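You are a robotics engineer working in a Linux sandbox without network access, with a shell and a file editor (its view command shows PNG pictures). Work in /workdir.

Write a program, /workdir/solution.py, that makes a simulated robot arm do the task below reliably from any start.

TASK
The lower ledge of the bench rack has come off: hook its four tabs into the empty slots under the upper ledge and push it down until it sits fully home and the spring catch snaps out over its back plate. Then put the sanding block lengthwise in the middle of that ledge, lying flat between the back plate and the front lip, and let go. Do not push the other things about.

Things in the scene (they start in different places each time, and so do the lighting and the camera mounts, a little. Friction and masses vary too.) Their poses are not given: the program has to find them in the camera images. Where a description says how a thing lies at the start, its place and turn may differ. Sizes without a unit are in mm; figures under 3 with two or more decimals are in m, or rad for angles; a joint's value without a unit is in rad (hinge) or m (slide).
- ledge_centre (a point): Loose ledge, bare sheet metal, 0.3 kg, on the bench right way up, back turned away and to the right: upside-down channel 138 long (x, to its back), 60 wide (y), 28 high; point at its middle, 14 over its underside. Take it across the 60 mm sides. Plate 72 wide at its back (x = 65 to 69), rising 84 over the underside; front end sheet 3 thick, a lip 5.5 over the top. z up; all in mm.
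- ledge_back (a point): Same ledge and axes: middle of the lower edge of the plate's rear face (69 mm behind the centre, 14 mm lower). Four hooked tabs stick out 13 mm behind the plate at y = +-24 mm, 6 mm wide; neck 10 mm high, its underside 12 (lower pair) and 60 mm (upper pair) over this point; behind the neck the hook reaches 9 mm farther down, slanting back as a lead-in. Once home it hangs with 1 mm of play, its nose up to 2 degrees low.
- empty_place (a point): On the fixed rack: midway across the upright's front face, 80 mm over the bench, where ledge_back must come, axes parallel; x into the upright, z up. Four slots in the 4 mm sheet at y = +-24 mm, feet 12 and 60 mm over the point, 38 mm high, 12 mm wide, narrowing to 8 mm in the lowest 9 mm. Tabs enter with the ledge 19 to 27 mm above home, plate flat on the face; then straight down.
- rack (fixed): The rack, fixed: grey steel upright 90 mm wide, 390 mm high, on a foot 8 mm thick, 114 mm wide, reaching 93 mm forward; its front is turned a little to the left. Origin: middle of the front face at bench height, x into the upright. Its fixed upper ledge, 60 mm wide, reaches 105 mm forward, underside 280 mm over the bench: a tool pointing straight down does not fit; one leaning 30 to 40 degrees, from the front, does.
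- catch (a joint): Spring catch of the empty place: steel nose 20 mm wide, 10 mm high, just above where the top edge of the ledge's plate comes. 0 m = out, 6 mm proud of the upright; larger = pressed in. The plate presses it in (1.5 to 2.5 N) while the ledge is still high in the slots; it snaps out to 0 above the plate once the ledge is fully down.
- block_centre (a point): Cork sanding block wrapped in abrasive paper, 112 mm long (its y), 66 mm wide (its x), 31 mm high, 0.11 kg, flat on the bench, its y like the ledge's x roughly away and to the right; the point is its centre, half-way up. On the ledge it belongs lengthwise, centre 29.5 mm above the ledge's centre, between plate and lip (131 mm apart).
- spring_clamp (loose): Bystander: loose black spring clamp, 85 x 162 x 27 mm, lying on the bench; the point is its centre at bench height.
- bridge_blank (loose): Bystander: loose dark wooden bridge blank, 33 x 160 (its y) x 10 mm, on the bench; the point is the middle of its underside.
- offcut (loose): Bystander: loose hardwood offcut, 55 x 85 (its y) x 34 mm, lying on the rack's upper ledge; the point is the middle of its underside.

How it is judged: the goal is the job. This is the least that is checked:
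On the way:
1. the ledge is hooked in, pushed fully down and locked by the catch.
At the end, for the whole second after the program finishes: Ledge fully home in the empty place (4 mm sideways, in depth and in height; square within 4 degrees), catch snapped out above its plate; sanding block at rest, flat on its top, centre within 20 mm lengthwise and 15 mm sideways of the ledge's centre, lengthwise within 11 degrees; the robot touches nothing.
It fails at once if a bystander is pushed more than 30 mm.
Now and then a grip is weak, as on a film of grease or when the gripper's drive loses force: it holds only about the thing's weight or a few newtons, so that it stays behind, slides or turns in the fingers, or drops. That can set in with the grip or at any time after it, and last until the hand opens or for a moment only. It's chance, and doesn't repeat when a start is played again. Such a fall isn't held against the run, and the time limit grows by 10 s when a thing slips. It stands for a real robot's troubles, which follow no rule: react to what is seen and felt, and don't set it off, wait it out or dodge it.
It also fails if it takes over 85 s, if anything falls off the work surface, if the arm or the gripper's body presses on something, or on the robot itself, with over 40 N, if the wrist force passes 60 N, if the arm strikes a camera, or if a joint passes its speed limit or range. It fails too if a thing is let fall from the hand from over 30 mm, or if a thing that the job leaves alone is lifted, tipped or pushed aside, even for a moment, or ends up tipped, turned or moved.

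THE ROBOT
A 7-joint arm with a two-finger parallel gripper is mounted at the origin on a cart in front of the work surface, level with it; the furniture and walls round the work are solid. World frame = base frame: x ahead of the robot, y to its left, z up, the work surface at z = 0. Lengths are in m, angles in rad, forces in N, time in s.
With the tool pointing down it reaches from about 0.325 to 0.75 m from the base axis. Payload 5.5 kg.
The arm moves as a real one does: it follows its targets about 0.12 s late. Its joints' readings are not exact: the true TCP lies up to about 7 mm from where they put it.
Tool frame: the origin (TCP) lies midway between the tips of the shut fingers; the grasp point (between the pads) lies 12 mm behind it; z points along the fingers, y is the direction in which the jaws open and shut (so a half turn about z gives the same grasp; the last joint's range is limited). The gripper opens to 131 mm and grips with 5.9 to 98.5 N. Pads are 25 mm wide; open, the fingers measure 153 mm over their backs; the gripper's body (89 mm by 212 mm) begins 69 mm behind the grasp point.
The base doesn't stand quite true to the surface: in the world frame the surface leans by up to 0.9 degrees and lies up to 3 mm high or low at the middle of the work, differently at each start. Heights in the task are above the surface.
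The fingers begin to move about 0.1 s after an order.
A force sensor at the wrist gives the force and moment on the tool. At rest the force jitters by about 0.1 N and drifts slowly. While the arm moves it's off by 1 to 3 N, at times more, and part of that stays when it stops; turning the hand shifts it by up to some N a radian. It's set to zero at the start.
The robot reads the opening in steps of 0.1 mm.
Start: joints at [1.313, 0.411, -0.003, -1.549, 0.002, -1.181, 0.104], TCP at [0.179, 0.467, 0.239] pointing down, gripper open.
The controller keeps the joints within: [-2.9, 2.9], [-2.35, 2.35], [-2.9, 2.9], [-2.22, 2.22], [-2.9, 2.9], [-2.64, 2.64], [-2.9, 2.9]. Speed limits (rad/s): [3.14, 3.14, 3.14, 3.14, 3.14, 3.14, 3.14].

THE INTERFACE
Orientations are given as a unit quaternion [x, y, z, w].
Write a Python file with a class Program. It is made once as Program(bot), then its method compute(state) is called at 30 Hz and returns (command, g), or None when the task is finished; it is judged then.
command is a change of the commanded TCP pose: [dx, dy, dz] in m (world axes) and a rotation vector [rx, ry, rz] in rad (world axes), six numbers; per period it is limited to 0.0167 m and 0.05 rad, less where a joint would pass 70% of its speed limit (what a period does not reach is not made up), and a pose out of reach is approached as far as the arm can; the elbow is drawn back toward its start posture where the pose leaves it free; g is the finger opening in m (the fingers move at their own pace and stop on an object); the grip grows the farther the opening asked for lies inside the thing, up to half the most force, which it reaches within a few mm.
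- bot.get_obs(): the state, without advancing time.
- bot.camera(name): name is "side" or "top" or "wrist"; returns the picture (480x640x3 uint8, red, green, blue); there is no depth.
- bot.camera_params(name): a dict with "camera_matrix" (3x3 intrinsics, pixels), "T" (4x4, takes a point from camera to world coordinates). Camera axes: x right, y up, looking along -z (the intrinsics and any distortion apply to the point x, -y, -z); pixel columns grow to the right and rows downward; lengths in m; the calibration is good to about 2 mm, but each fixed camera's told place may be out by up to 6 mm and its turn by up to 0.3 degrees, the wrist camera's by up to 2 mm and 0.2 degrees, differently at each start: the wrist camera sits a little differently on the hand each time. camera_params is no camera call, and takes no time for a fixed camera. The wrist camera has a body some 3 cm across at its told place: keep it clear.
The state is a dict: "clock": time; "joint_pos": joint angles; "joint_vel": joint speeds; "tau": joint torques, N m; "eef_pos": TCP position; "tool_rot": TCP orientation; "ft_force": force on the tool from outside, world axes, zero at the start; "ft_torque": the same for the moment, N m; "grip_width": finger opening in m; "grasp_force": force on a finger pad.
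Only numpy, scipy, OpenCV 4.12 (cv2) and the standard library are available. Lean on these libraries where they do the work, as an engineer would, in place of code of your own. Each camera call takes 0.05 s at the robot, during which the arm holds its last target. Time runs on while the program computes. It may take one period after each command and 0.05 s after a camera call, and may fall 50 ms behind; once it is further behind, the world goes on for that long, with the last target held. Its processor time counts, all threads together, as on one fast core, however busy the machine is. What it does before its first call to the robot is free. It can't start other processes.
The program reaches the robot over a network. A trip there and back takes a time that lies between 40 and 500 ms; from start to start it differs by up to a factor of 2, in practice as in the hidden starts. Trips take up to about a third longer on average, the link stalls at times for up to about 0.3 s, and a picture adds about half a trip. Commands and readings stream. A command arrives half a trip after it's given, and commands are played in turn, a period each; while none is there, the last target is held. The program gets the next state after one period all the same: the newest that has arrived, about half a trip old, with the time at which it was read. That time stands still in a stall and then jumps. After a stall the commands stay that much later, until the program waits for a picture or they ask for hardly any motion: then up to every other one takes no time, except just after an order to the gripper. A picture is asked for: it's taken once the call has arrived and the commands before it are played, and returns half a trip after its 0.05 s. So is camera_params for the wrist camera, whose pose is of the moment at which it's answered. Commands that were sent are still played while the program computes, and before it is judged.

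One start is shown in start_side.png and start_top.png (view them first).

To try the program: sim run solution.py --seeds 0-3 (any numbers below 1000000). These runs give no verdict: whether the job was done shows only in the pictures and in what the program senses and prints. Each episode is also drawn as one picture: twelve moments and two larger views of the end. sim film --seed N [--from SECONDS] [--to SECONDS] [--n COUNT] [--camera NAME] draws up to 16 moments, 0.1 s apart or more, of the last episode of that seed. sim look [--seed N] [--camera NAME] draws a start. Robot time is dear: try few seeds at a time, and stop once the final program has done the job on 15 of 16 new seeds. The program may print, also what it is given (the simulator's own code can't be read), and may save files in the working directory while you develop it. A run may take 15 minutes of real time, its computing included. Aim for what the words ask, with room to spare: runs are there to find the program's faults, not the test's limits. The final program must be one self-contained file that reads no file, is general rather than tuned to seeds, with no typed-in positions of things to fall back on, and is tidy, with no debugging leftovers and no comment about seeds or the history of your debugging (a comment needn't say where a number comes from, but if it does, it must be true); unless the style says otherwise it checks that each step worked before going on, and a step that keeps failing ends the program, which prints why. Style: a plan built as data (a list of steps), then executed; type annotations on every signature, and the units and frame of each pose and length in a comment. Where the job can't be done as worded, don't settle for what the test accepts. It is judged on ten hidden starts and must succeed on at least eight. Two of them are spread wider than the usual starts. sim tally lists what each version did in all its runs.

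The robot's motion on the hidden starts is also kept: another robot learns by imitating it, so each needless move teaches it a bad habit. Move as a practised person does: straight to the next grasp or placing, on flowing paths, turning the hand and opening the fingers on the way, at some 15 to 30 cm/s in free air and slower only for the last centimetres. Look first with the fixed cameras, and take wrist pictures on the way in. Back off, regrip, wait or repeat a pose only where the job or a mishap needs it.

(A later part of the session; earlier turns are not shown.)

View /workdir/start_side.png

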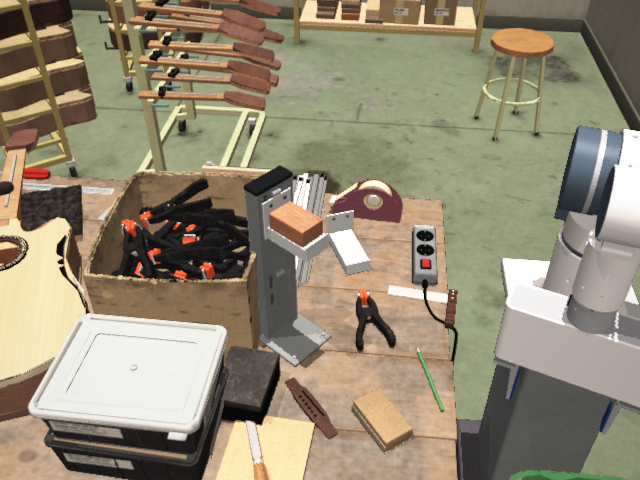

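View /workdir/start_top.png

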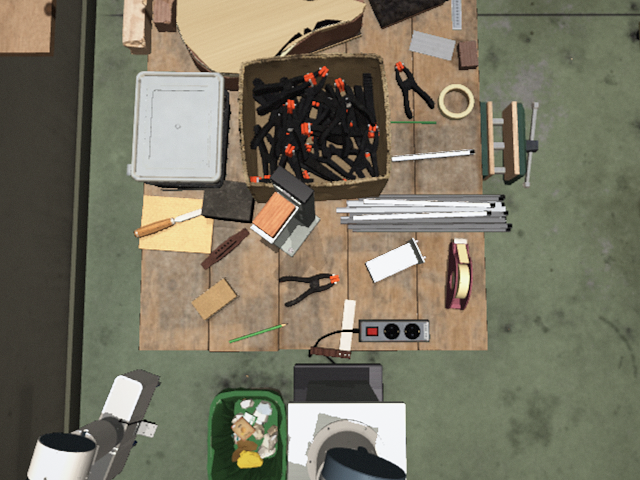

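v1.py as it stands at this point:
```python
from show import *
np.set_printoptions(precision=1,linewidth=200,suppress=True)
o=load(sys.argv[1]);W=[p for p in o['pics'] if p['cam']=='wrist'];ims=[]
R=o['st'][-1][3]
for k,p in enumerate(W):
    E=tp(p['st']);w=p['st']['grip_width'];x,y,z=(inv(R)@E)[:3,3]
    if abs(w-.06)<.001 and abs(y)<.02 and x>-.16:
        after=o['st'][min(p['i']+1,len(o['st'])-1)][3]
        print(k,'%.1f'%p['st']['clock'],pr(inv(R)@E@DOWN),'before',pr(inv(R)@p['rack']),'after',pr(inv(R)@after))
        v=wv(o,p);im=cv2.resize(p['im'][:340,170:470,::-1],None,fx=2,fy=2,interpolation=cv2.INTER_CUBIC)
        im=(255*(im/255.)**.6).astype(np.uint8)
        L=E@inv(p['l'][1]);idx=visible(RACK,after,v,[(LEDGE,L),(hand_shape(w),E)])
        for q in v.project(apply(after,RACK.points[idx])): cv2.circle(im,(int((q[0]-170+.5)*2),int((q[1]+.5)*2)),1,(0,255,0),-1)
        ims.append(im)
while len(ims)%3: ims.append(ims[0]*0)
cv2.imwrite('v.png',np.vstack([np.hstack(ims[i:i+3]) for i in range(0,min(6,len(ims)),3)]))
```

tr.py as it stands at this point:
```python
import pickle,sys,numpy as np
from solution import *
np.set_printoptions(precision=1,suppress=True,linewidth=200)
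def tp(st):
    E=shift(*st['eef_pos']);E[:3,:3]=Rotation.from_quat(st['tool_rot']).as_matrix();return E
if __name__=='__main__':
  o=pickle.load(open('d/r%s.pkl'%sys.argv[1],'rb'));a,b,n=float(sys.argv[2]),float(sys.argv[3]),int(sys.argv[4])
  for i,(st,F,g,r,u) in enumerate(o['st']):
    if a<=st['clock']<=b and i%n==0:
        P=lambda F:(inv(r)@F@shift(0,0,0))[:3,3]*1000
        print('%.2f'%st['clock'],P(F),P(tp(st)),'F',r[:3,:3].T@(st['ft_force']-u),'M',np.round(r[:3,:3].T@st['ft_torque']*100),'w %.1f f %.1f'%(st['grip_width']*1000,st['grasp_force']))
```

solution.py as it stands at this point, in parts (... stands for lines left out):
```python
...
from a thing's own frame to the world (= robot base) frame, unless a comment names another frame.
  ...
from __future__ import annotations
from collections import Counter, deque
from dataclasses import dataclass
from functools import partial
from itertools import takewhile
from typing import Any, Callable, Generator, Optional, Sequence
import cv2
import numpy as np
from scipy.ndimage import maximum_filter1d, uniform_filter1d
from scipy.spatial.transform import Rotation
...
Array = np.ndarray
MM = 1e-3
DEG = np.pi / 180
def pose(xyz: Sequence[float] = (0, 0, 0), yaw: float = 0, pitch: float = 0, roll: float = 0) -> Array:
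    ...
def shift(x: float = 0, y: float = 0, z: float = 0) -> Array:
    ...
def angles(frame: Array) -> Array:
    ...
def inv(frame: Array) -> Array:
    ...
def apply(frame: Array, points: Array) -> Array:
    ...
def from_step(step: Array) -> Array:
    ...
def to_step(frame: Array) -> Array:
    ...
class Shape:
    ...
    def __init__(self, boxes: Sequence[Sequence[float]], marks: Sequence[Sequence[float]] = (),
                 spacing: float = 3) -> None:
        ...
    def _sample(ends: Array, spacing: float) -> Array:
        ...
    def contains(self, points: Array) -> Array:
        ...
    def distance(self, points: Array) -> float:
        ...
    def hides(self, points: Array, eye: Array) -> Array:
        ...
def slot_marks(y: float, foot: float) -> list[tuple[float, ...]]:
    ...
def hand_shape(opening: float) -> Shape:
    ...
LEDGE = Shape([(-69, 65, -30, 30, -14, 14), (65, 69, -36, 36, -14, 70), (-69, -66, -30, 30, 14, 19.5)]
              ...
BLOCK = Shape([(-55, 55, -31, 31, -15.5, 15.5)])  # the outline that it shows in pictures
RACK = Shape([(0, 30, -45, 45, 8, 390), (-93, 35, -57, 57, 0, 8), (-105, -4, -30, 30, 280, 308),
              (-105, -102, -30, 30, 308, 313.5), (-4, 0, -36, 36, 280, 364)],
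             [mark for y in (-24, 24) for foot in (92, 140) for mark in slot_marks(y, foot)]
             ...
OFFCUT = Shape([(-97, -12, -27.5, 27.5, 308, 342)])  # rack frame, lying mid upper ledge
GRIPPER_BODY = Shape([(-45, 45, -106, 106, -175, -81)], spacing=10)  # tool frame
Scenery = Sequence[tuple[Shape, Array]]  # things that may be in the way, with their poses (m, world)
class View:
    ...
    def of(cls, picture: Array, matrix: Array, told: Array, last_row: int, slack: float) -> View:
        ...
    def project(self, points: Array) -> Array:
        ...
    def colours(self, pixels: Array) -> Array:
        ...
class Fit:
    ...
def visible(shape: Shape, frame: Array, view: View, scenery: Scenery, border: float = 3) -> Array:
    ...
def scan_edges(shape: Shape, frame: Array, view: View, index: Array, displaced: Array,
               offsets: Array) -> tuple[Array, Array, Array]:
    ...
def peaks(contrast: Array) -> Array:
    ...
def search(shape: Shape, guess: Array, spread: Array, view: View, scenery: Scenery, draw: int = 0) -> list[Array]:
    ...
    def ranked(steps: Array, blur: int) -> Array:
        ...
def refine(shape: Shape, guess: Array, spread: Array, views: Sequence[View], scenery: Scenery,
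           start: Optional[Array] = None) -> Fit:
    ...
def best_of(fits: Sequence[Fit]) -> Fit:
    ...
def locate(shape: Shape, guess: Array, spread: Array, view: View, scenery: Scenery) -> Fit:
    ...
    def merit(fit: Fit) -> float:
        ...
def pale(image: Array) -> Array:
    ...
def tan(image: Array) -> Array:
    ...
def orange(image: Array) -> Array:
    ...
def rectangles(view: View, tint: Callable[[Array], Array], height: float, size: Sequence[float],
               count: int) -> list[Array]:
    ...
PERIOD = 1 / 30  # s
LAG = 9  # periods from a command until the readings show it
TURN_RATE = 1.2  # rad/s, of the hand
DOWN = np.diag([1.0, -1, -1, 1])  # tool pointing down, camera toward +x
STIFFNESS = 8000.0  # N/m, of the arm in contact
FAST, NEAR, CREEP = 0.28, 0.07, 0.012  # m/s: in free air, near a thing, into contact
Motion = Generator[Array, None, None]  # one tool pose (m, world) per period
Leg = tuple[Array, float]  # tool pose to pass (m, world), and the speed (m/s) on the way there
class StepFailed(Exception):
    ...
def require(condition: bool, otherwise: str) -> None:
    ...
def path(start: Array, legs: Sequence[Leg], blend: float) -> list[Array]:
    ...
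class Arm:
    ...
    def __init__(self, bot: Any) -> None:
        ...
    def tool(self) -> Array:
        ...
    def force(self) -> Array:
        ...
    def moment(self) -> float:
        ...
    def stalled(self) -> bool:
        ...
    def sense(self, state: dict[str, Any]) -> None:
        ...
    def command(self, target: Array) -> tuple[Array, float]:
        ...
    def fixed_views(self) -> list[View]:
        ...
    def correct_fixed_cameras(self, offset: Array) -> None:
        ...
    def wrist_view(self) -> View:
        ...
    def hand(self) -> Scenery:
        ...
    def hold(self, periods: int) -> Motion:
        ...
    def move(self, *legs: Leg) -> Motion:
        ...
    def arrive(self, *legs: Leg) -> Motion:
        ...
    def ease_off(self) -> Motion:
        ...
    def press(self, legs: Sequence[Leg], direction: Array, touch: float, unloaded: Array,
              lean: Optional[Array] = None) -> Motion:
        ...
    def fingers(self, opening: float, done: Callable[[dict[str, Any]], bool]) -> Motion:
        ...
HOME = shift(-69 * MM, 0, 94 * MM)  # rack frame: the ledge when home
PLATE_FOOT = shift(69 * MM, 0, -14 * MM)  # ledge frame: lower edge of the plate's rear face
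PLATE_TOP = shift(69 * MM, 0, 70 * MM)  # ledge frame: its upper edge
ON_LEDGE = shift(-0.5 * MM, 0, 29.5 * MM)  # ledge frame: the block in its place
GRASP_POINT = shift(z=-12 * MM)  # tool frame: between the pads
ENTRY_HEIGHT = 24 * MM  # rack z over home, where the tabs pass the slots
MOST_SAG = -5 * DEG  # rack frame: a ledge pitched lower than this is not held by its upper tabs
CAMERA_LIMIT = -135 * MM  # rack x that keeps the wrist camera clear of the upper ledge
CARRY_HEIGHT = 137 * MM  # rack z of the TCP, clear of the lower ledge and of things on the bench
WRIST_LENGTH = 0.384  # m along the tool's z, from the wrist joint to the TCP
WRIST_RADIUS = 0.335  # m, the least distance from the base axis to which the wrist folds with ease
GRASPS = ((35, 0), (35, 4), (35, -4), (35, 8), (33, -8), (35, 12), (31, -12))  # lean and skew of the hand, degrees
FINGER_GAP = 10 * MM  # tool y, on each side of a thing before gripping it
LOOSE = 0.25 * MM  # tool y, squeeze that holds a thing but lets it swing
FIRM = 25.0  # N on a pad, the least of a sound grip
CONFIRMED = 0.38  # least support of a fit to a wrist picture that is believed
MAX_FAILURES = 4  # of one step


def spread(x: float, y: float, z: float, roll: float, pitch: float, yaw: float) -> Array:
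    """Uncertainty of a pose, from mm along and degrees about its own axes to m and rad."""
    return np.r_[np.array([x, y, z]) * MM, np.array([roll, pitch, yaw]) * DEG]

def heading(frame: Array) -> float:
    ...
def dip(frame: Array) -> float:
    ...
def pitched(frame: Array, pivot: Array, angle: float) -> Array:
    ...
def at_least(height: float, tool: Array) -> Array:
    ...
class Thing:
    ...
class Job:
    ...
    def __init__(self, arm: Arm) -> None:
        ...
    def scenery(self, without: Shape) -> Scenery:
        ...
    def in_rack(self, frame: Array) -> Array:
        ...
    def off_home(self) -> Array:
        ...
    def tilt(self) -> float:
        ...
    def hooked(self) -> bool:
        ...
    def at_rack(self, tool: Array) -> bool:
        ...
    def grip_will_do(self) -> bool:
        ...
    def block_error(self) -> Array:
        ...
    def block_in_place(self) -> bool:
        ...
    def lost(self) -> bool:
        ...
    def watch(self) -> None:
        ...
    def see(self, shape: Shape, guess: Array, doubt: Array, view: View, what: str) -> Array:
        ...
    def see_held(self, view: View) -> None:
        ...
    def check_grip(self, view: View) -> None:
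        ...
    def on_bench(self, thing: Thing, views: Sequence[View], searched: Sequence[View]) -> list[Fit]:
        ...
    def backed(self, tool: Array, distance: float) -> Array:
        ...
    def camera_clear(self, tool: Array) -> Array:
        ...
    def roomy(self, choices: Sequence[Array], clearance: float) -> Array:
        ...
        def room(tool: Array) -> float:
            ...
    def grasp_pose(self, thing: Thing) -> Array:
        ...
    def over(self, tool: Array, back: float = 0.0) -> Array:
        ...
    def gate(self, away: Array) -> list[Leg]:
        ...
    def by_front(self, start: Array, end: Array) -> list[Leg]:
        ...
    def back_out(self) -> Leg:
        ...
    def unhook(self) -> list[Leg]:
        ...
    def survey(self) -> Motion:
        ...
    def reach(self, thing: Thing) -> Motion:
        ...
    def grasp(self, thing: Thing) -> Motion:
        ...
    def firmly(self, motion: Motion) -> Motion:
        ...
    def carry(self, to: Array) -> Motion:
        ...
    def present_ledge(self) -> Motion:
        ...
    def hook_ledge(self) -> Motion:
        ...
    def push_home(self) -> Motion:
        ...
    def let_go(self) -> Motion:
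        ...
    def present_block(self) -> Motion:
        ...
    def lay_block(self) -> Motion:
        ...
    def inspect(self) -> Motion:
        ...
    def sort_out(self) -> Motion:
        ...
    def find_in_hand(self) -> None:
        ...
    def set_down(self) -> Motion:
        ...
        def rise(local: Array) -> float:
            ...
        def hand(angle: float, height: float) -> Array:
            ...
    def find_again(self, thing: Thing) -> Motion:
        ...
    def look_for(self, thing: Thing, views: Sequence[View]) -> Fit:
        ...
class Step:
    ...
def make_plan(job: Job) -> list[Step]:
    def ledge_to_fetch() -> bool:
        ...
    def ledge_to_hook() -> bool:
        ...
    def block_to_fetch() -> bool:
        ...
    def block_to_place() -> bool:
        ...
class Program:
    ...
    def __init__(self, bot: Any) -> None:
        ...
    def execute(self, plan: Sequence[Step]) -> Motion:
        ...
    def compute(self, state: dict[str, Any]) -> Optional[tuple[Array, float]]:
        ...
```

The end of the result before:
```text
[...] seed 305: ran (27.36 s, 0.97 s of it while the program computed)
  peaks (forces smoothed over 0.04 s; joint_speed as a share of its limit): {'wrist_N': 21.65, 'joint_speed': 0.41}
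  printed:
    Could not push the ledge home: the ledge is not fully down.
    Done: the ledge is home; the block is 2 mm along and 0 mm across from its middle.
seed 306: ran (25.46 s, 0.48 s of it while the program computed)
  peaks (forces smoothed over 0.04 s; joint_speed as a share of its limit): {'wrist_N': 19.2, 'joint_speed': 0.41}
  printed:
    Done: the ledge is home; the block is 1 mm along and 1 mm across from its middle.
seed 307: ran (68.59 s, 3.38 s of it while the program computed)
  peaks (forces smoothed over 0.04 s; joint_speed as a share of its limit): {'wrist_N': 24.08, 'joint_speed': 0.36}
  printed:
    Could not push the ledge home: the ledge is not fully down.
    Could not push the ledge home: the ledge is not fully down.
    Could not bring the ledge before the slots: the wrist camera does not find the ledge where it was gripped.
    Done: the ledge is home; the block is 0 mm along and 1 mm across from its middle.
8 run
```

```bash
cd /workdir && cp pics/film_*_307.png f307.png; sim film --seed 307 --from 10 --to 40 --n 16 --camera wrist; sim tally | tail -3; python - <<'E'
import cv2,glob,numpy as np
ims=[cv2.imread(sorted(glob.glob('pics/film_*_%d.png'%s))[-1])[675:1000,150:450] for s in range(300,308)]
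cv2.imwrite('v.png',np.vstack([np.hstack(ims[:4]),np.hstack(ims[4:])]))
E
ls -t pics | head -1
```

View /workdir/v.png

```text
picture: /workdir/pics/part_7_307.png
version 10, dev.py: 2 runs, on seeds 200-201; peak wrist force 17 N, highest fall 16 mm, largest shift of a thing to be left alone 0 mm
version 11, ex2.py: 1 runs, on seeds 201; peak wrist force 35 N, highest fall 0 mm, largest shift of a thing to be left alone 0 mm
version 12, solution.py as it stands: 8 runs, on seeds 300-307; peak wrist force 24 N, highest fall 34 mm, largest shift of a thing to be left alone 0 mm
part_7_307.png
```

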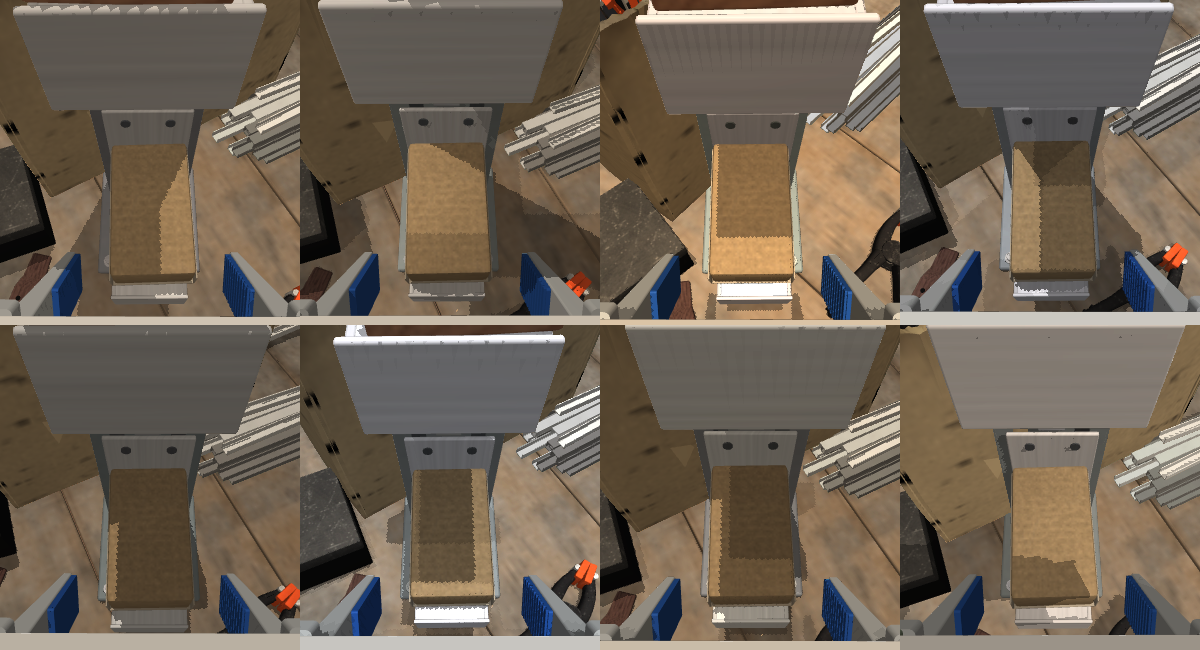

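View /workdir/pics/part_7_307.png

View /workdir/f307.png

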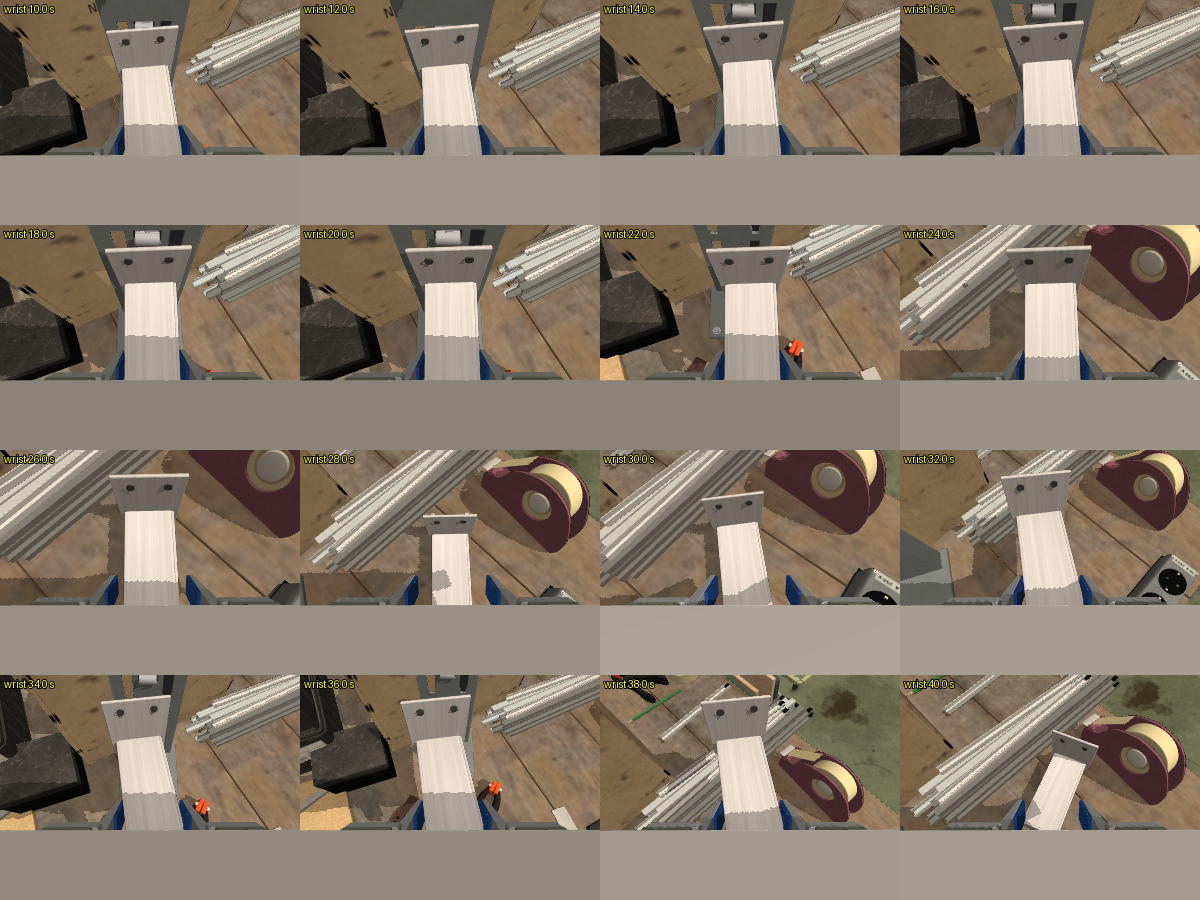

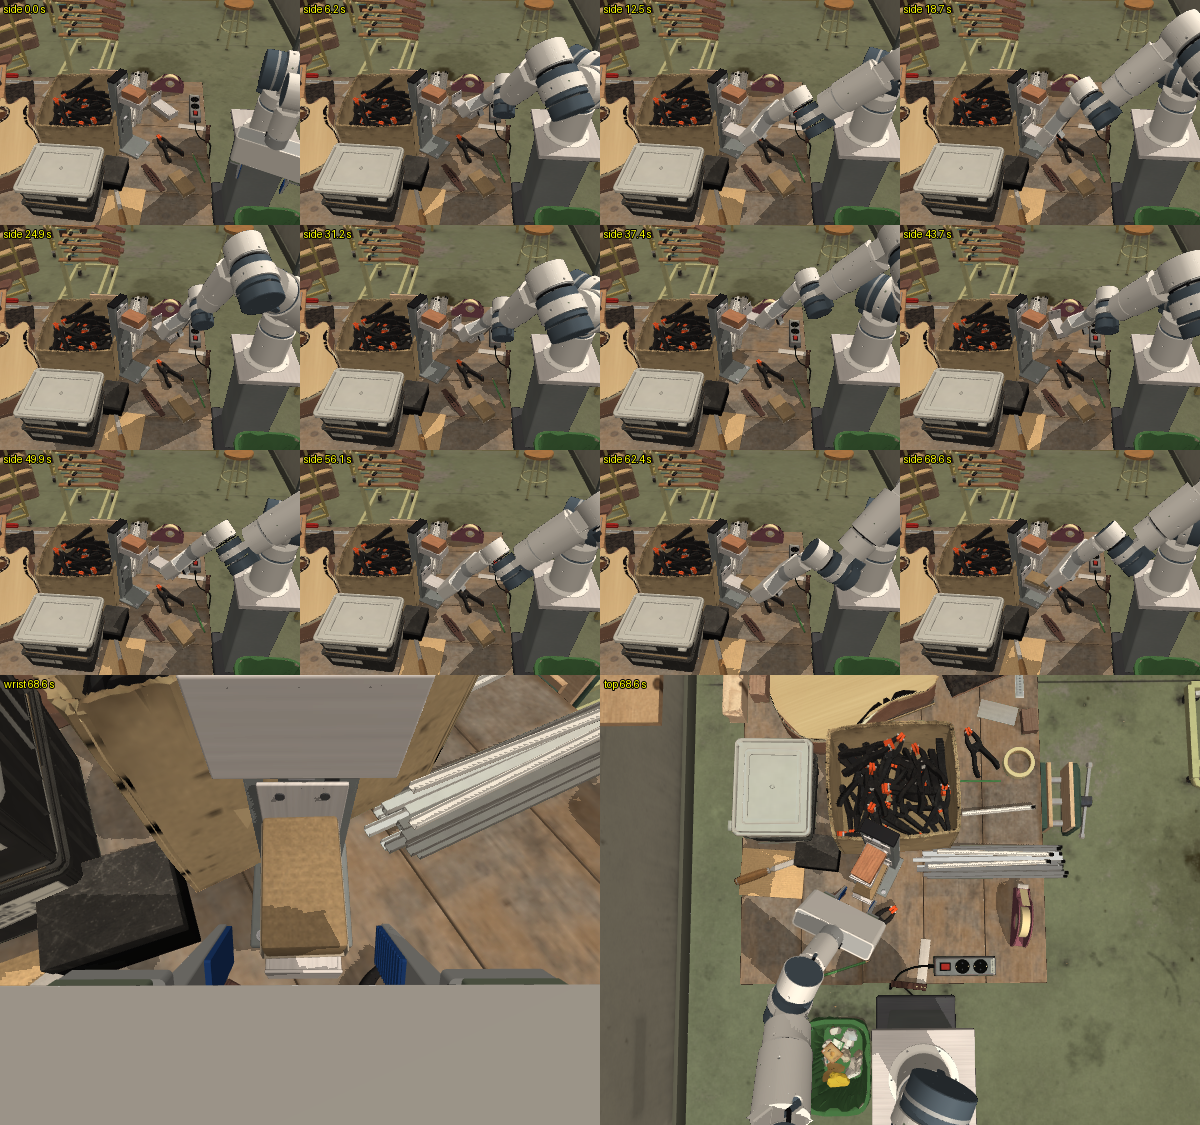

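```bash
cd /workdir && sed 's/^MAX_FAILURES = 4/MAX_FAILURES = 1/' dev.py > dev1.py && sim run dev1.py --seeds 305,307 2>&1 | grep -v drawn
```

```text
seed 305: ran (14.44 s, 0.51 s of it while the program computed)
  peaks (forces smoothed over 0.04 s; joint_speed as a share of its limit): {'wrist_N': 15.38, 'joint_speed': 0.41}
  printed:
    d/r91499.pkl
    0.1 survey the bench
       rack 0.58
       ledge 0.51 [429.9 370.4  14.7] -49.0
       block 0.75 [ 506.7 -157.1   16.8] -61.0
    0.8 reach for the ledge
       see the ledge 0.90 [ 16.  -10.7  -0.6  -0.2   0.1  -0.1]
    3.5 grasp the ledge
       grasp 0.059955 48.82251911272874
    5.0 bring the ledge before the slots
       load [62.2 63.4 63.5 62.9 62.5]
       see the ledge where it was gripped 0.80 [-0.1 -0.9 -0.9  0.2  0.3  1.6]
       see the slots 0.66 [-10.7   1.5  -2.1  -0.7  -0.2   0.2]
    7.3 hook the tabs in
       hook [ 2.6  0.8 23.7]
    10.2 push the ledge home
       see the ledge where it was gripped 0.84 [ 0.   0.   0.8 -0.1 -1.6  0. ]
       see the slots 0.74 [ 0.2  4.1 -3.3 -0.   0.   0. ]
       home [ 1.1 -1.8  4.3] [ 0.1 -1.9  0.1]
    Could not push the ledge home: the ledge is not fully down.
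    Giving up: the step 'push the ledge home' has failed 1 times.
seed 307: ran (16.1 s, 0.58 s of it while the program computed)
  peaks (forces smoothed over 0.04 s; joint_speed as a share of its limit): {'wrist_N': 17.13, 'joint_speed': 0.26}
  printed:
    d/r71722.pkl
    0.1 survey the bench
       rack 0.64
       ledge 0.80 [ 504.3 -109.2   12.8] -45.0
       block 0.66 [417.1 345.6  15.7] -55.0
    1.0 reach for the ledge
       see the ledge 0.85 [  7.5 -19.1  -1.8  -0.5  -0.    0.1]
    4.4 grasp the ledge
       grasp 0.06153 47.14454356057104
    6.0 bring the ledge before the slots
       load [50.7 44.6 48.2 44.6 42.9]
       see the ledge where it was gripped 0.44 [ 0.   5.3  1.4 -0.4  1.8  1.1]
       see the slots 0.72 [ 3.   4.5 -0.1 -0.7  0.   0.5]
    8.8 hook the tabs in
       hook [-3.1  0.5 24. ]
    11.2 push the ledge home
       see the ledge where it was gripped 0.75 [ 0.6 -6.5  2.4 -1.4 -8.5  2.4]
       see the slots 0.67 [ 1.4 -0.6  1.3  0.1  0.2 -0.2]
       home [-1.2 -1.7  7. ] [ 3.2 -8.9 -1.5]
    Could not push the ledge home: the ledge is not fully down.
    Giving up: the step 'push the ledge home' has failed 1 times.
2 run
```

```bash
cd /workdir && python v1.py 91499; python tr.py 91499 9.6 12.6 3 | cut -c1-130; cat > sk.py <<'E'
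import sys,pickle,numpy as np,kin,glob
from solution import *
import solution as S
o=pickle.load(open('d/r37720.pkl','rb'));mount=o['mount'];print('cam',mount[:3,3]*1e3)
def G(frame,lean,skew=0):
    turn=pose(pitch=-lean*DEG)@DOWN@inv(GRASP_POINT);along=CAMERA_LIMIT-HOME[0,3]-(turn@mount)[0,3]
    return pose((frame@shift(along,0,.009))[:3,3],heading(frame)+skew*DEG)@turn,along
def ik(T):
    q=kin.Q0;T0=kin.fk(q)[0]
    for F in path(T0,[(shift(z=.07)@T,.28),(T,.1)],.3): q=kin.step(q,F,.01)
    for _ in range(10): q=kin.step(q,T,.01)
    return q,to_step(inv(kin.fk(q)[0])@T)
if __name__=='__main__':
  print([(l,round(G(np.eye(4),l)[1]*1e3)) for l in (26,28,30,32,35,38,42)])
  for f in sorted(glob.glob('d/r*.pkl')):
    o=pickle.load(open(f,'rb'));W=[p for p in o['pics'] if p['cam']=='wrist'];rack=W[1]['rack']
    for F in (W[1]['l'][0],W[1]['b'][0]):
        T,_=G(F,35);r=np.linalg.norm((T@shift(z=-WRIST_LENGTH))[:2,3]);b=RACK.distance(apply(inv(rack)@T,GRIPPER_BODY.points))
        if r<.35 or b<.03:
            print(f,(F[:2,3]*1e3).round(),round(heading(F)/DEG),'wrist %.3f body %.0f'%(r,b*1e3),[(l,ik(G(F,l)[0])[0][3].round(2),round(np.linalg.norm(ik(G(F,l)[0])[1][:3])*1e3,1)) for l in (35,32,29)])
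E
python sk.py; cat kin.py
```

View /workdir/v.png

```text
1 7.3 [-119.6   -9.6  124.6   -1.   -35.2    0.7] before [ 7.9 -5.7  5.4 -0.2  0.2  0.7] after [-2.8 -4.1  3.3 -0.  -0.   0. ]
2 12.6 [-87.9  -0.6  93.   -1.5 -35.9   0.1] before [-0.2 -4.1  3.3 -0.  -0.   0. ] after [-0.  0.  0. -0.  0.  0.]
9.62 [-86.5   1.4 115.8] [-89.9   1.8 115.9] F [-3.1  2.7 -5.7] M [ 22. 322.  64.] w 60.0 f 49.0
9.73 [-85.8   1.4 115.8] [-89.    1.8 116.1] F [-3.7  3.3 -6.5] M [ 33. 346.  83.] w 60.0 f 49.0
9.82 [-85.1   1.4 115.8] [-88.3   1.8 116.1] F [-4.   3.4 -6.7] M [ 35. 354.  88.] w 60.0 f 49.0
9.93 [-84.3   1.4 115.8] [-87.6   1.8 116. ] F [-4.2  3.6 -6.9] M [ 36. 351.  87.] w 60.0 f 49.0
10.03 [-83.6   1.4 115.8] [-86.9   1.8 115.9] F [-4.4  3.4 -6.5] M [ 37. 350.  88.] w 60.0 f 49.0
10.13 [-83.    1.4 115.8] [-86.2   1.8 115.9] F [-4.9  3.2 -6.8] M [ 38. 369.  90.] w 60.0 f 49.0
10.22 [-88.7   1.4 115.8] [-88.6   1.8 115.6] F [-7.   3.2 -6.8] M [ 38. 393.  78.] w 60.0 f 48.9
10.33 [-88.7   1.4 115.1] [-88.3   1.8 115.2] F [-9.6  3.  -6.9] M [ 38. 428.  63.] w 60.0 f 48.9
10.43 [-88.7   1.4 112.8] [-88.3   1.8 115.2] F [-8.1  5.3 -7.8] M [ 56. 419. 103.] w 60.0 f 48.9
10.53 [-88.7   1.4 109.8] [-88.6   1.9 115.6] F [-5.6  5.9 -7.4] M [ 60. 379. 119.] w 60.0 f 48.9
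10.63 [-88.7   1.4 106.8] [-88.2   1.8 114.8] F [-5.2  4.9 -3.4] M [ 65. 299. 121.] w 60.0 f 49.0
10.73 [-88.7   1.4 104.3] [-87.7   1.9 113.1] F [-10.3   4.2   3.1] M [ 62. 256.  73.] w 60.0 f 48.8
10.83 [-88.7   1.4 102.8] [-87.7   1.9 110.2] F [-9.8  4.   3.3] M [ 64. 249.  70.] w 60.0 f 48.8
10.93 [-88.7   1.4 101.6] [-87.7   2.  107.3] F [-10.    3.9   3. ] M [ 64. 244.  66.] w 60.0 f 48.8
11.03 [-88.7   1.4 100.4] [-87.7   2.  105.4] F [-9.1  4.   3.3] M [ 69. 230.  73.] w 60.0 f 48.9
11.13 [-88.7   1.4  99.2] [-87.7   2.  103.9] F [-7.2  4.2  3.1] M [ 75. 210.  88.] w 60.0 f 48.9
11.23 [-88.7   1.4  98. ] [-87.7   2.  102.8] F [-6.1  5.1  2.9] M [ 84. 189. 106.] w 60.0 f 48.9
11.33 [-88.7   1.4  96.8] [-87.7   2.1 101.7] F [-5.8  4.7  2.6] M [ 73. 184. 103.] w 60.0 f 48.9
11.43 [-88.7   1.4  95.6] [-87.7   2.1 100.5] F [-5.9  4.5  2.3] M [ 74. 180. 101.] w 60.0 f 48.9
11.53 [-88.7   1.4  94.4] [-87.7   2.2  99.3] F [-5.4  4.6  2.3] M [ 74. 178. 100.] w 60.0 f 48.9
11.63 [-88.7   1.4  93.2] [-87.7   2.2  98.1] F [-5.   4.3  2.2] M [ 73. 177.  99.] w 60.0 f 48.9
11.73 [-88.7   1.4  92. ] [-87.7   2.2  96.9] F [-5.2  4.4  2.2] M [ 71. 174.  98.] w 60.0 f 48.9
11.83 [-88.7   1.4  90.8] [-87.7   2.2  95.7] F [-5.4  4.3  2.2] M [ 70. 173.  96.] w 60.0 f 48.9
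11.93 [-88.7   1.4  89.6] [-87.7   2.3  94.5] F [-5.2  4.4  2.5] M [ 72. 173.  94.] w 60.0 f 48.9
12.03 [-88.7   1.4  88.4] [-87.7   2.4  93.4] F [-7.   4.1  4.7] M [ 70. 168.  80.] w 60.0 f 48.9
12.13 [-88.7   1.4  87.2] [-87.7   2.7  92.5] F [-8.5  4.2  6.5] M [ 71. 160.  72.] w 60.0 f 48.9
12.23 [-88.7   1.4  86.3] [-87.7   3.1  91.4] F [-8.2  4.7  6.5] M [ 76. 153.  80.] w 60.0 f 48.9
12.33 [-88.7   1.4  90.3] [-87.7   3.4  90.3] F [-8.   5.3  7.3] M [ 83. 138.  88.] w 60.0 f 48.9
12.43 [-87.9  -0.6  93. ] [-87.9  -0.4  93. ] F [-10.7   5.2  11.9] M [ 76. 126.  69.] w 60.0 f 48.8
cam [  74.45208374    0.676125   -182.19223454]
[(26, -58), (28, -52), (30, -45), (32, -39), (35, -29), (38, -20), (42, -7)]
d/r37720.pkl [ 491. -138.] -52 wrist 0.344 body 124 [(35, np.float64(-2.03), np.float64(0.0)), (32, np.float64(-2.04), np.float64(0.0)), (29, np.float64(-2.05), np.float64(0.0))]
d/r71722.pkl [ 496. -128.] -45 wrist 0.327 body 110 [(35, np.float64(-2.08), np.float64(0.0)), (32, np.float64(-2.09), np.float64(0.0)), (29, np.float64(-2.1), np.float64(0.0))]
import numpy as np,cv2
OFF=np.array([[0,0,0],[0,0,.35544],[0,.1194,0],[0,0,.43628],[0,-.09772,0],[0,0,.3494],[0,-.07418,0]])
AX=np.array([[0,0,1],[0,1,0],[0,0,1],[0,-1,0],[0,0,1],[0,-1,0],[0,0,1.]])
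LIM=np.array([2.9,2.35,2.9,2.22,2.9,2.64,2.9]);Q0=np.array([1.313,0.411,-0.003,-1.549,0.002,-1.181,0.104])
def fk(q):
    R=np.eye(3);p=np.zeros(3);P=[];A=[]
    for i in range(7):
        p=p+R@OFF[i];P.append(p);A.append(R@AX[i]);R=R@cv2.Rodrigues(AX[i]*q[i])[0]
    p=p+R[:,2]*.3842;T=np.eye(4);T[:3,:3]=R@np.diag([-1,-1,1]);T[:3,3]=p
    P=np.array(P);A=np.array(A)
    return T,np.r_[np.cross(A,p-P).T,A.T],P
def step(q,F,k):
    q0=q
    for it in range(3):
        T,J,_=fk(q);e=np.r_[F[:3,3]-T[:3,3],cv2.Rodrigues(F[:3,:3]@T[:3,:3].T)[0].ravel()]
        Ji=J.T@np.linalg.inv(J@J.T+1e-5*np.eye(6))
        q=np.clip(q+Ji@e+(np.eye(7)-Ji@J)@((Q0-q)*np.array([0,.026,.013,.008,.019,.025,0]))*(it==0),-LIM,LIM)
    return q
```

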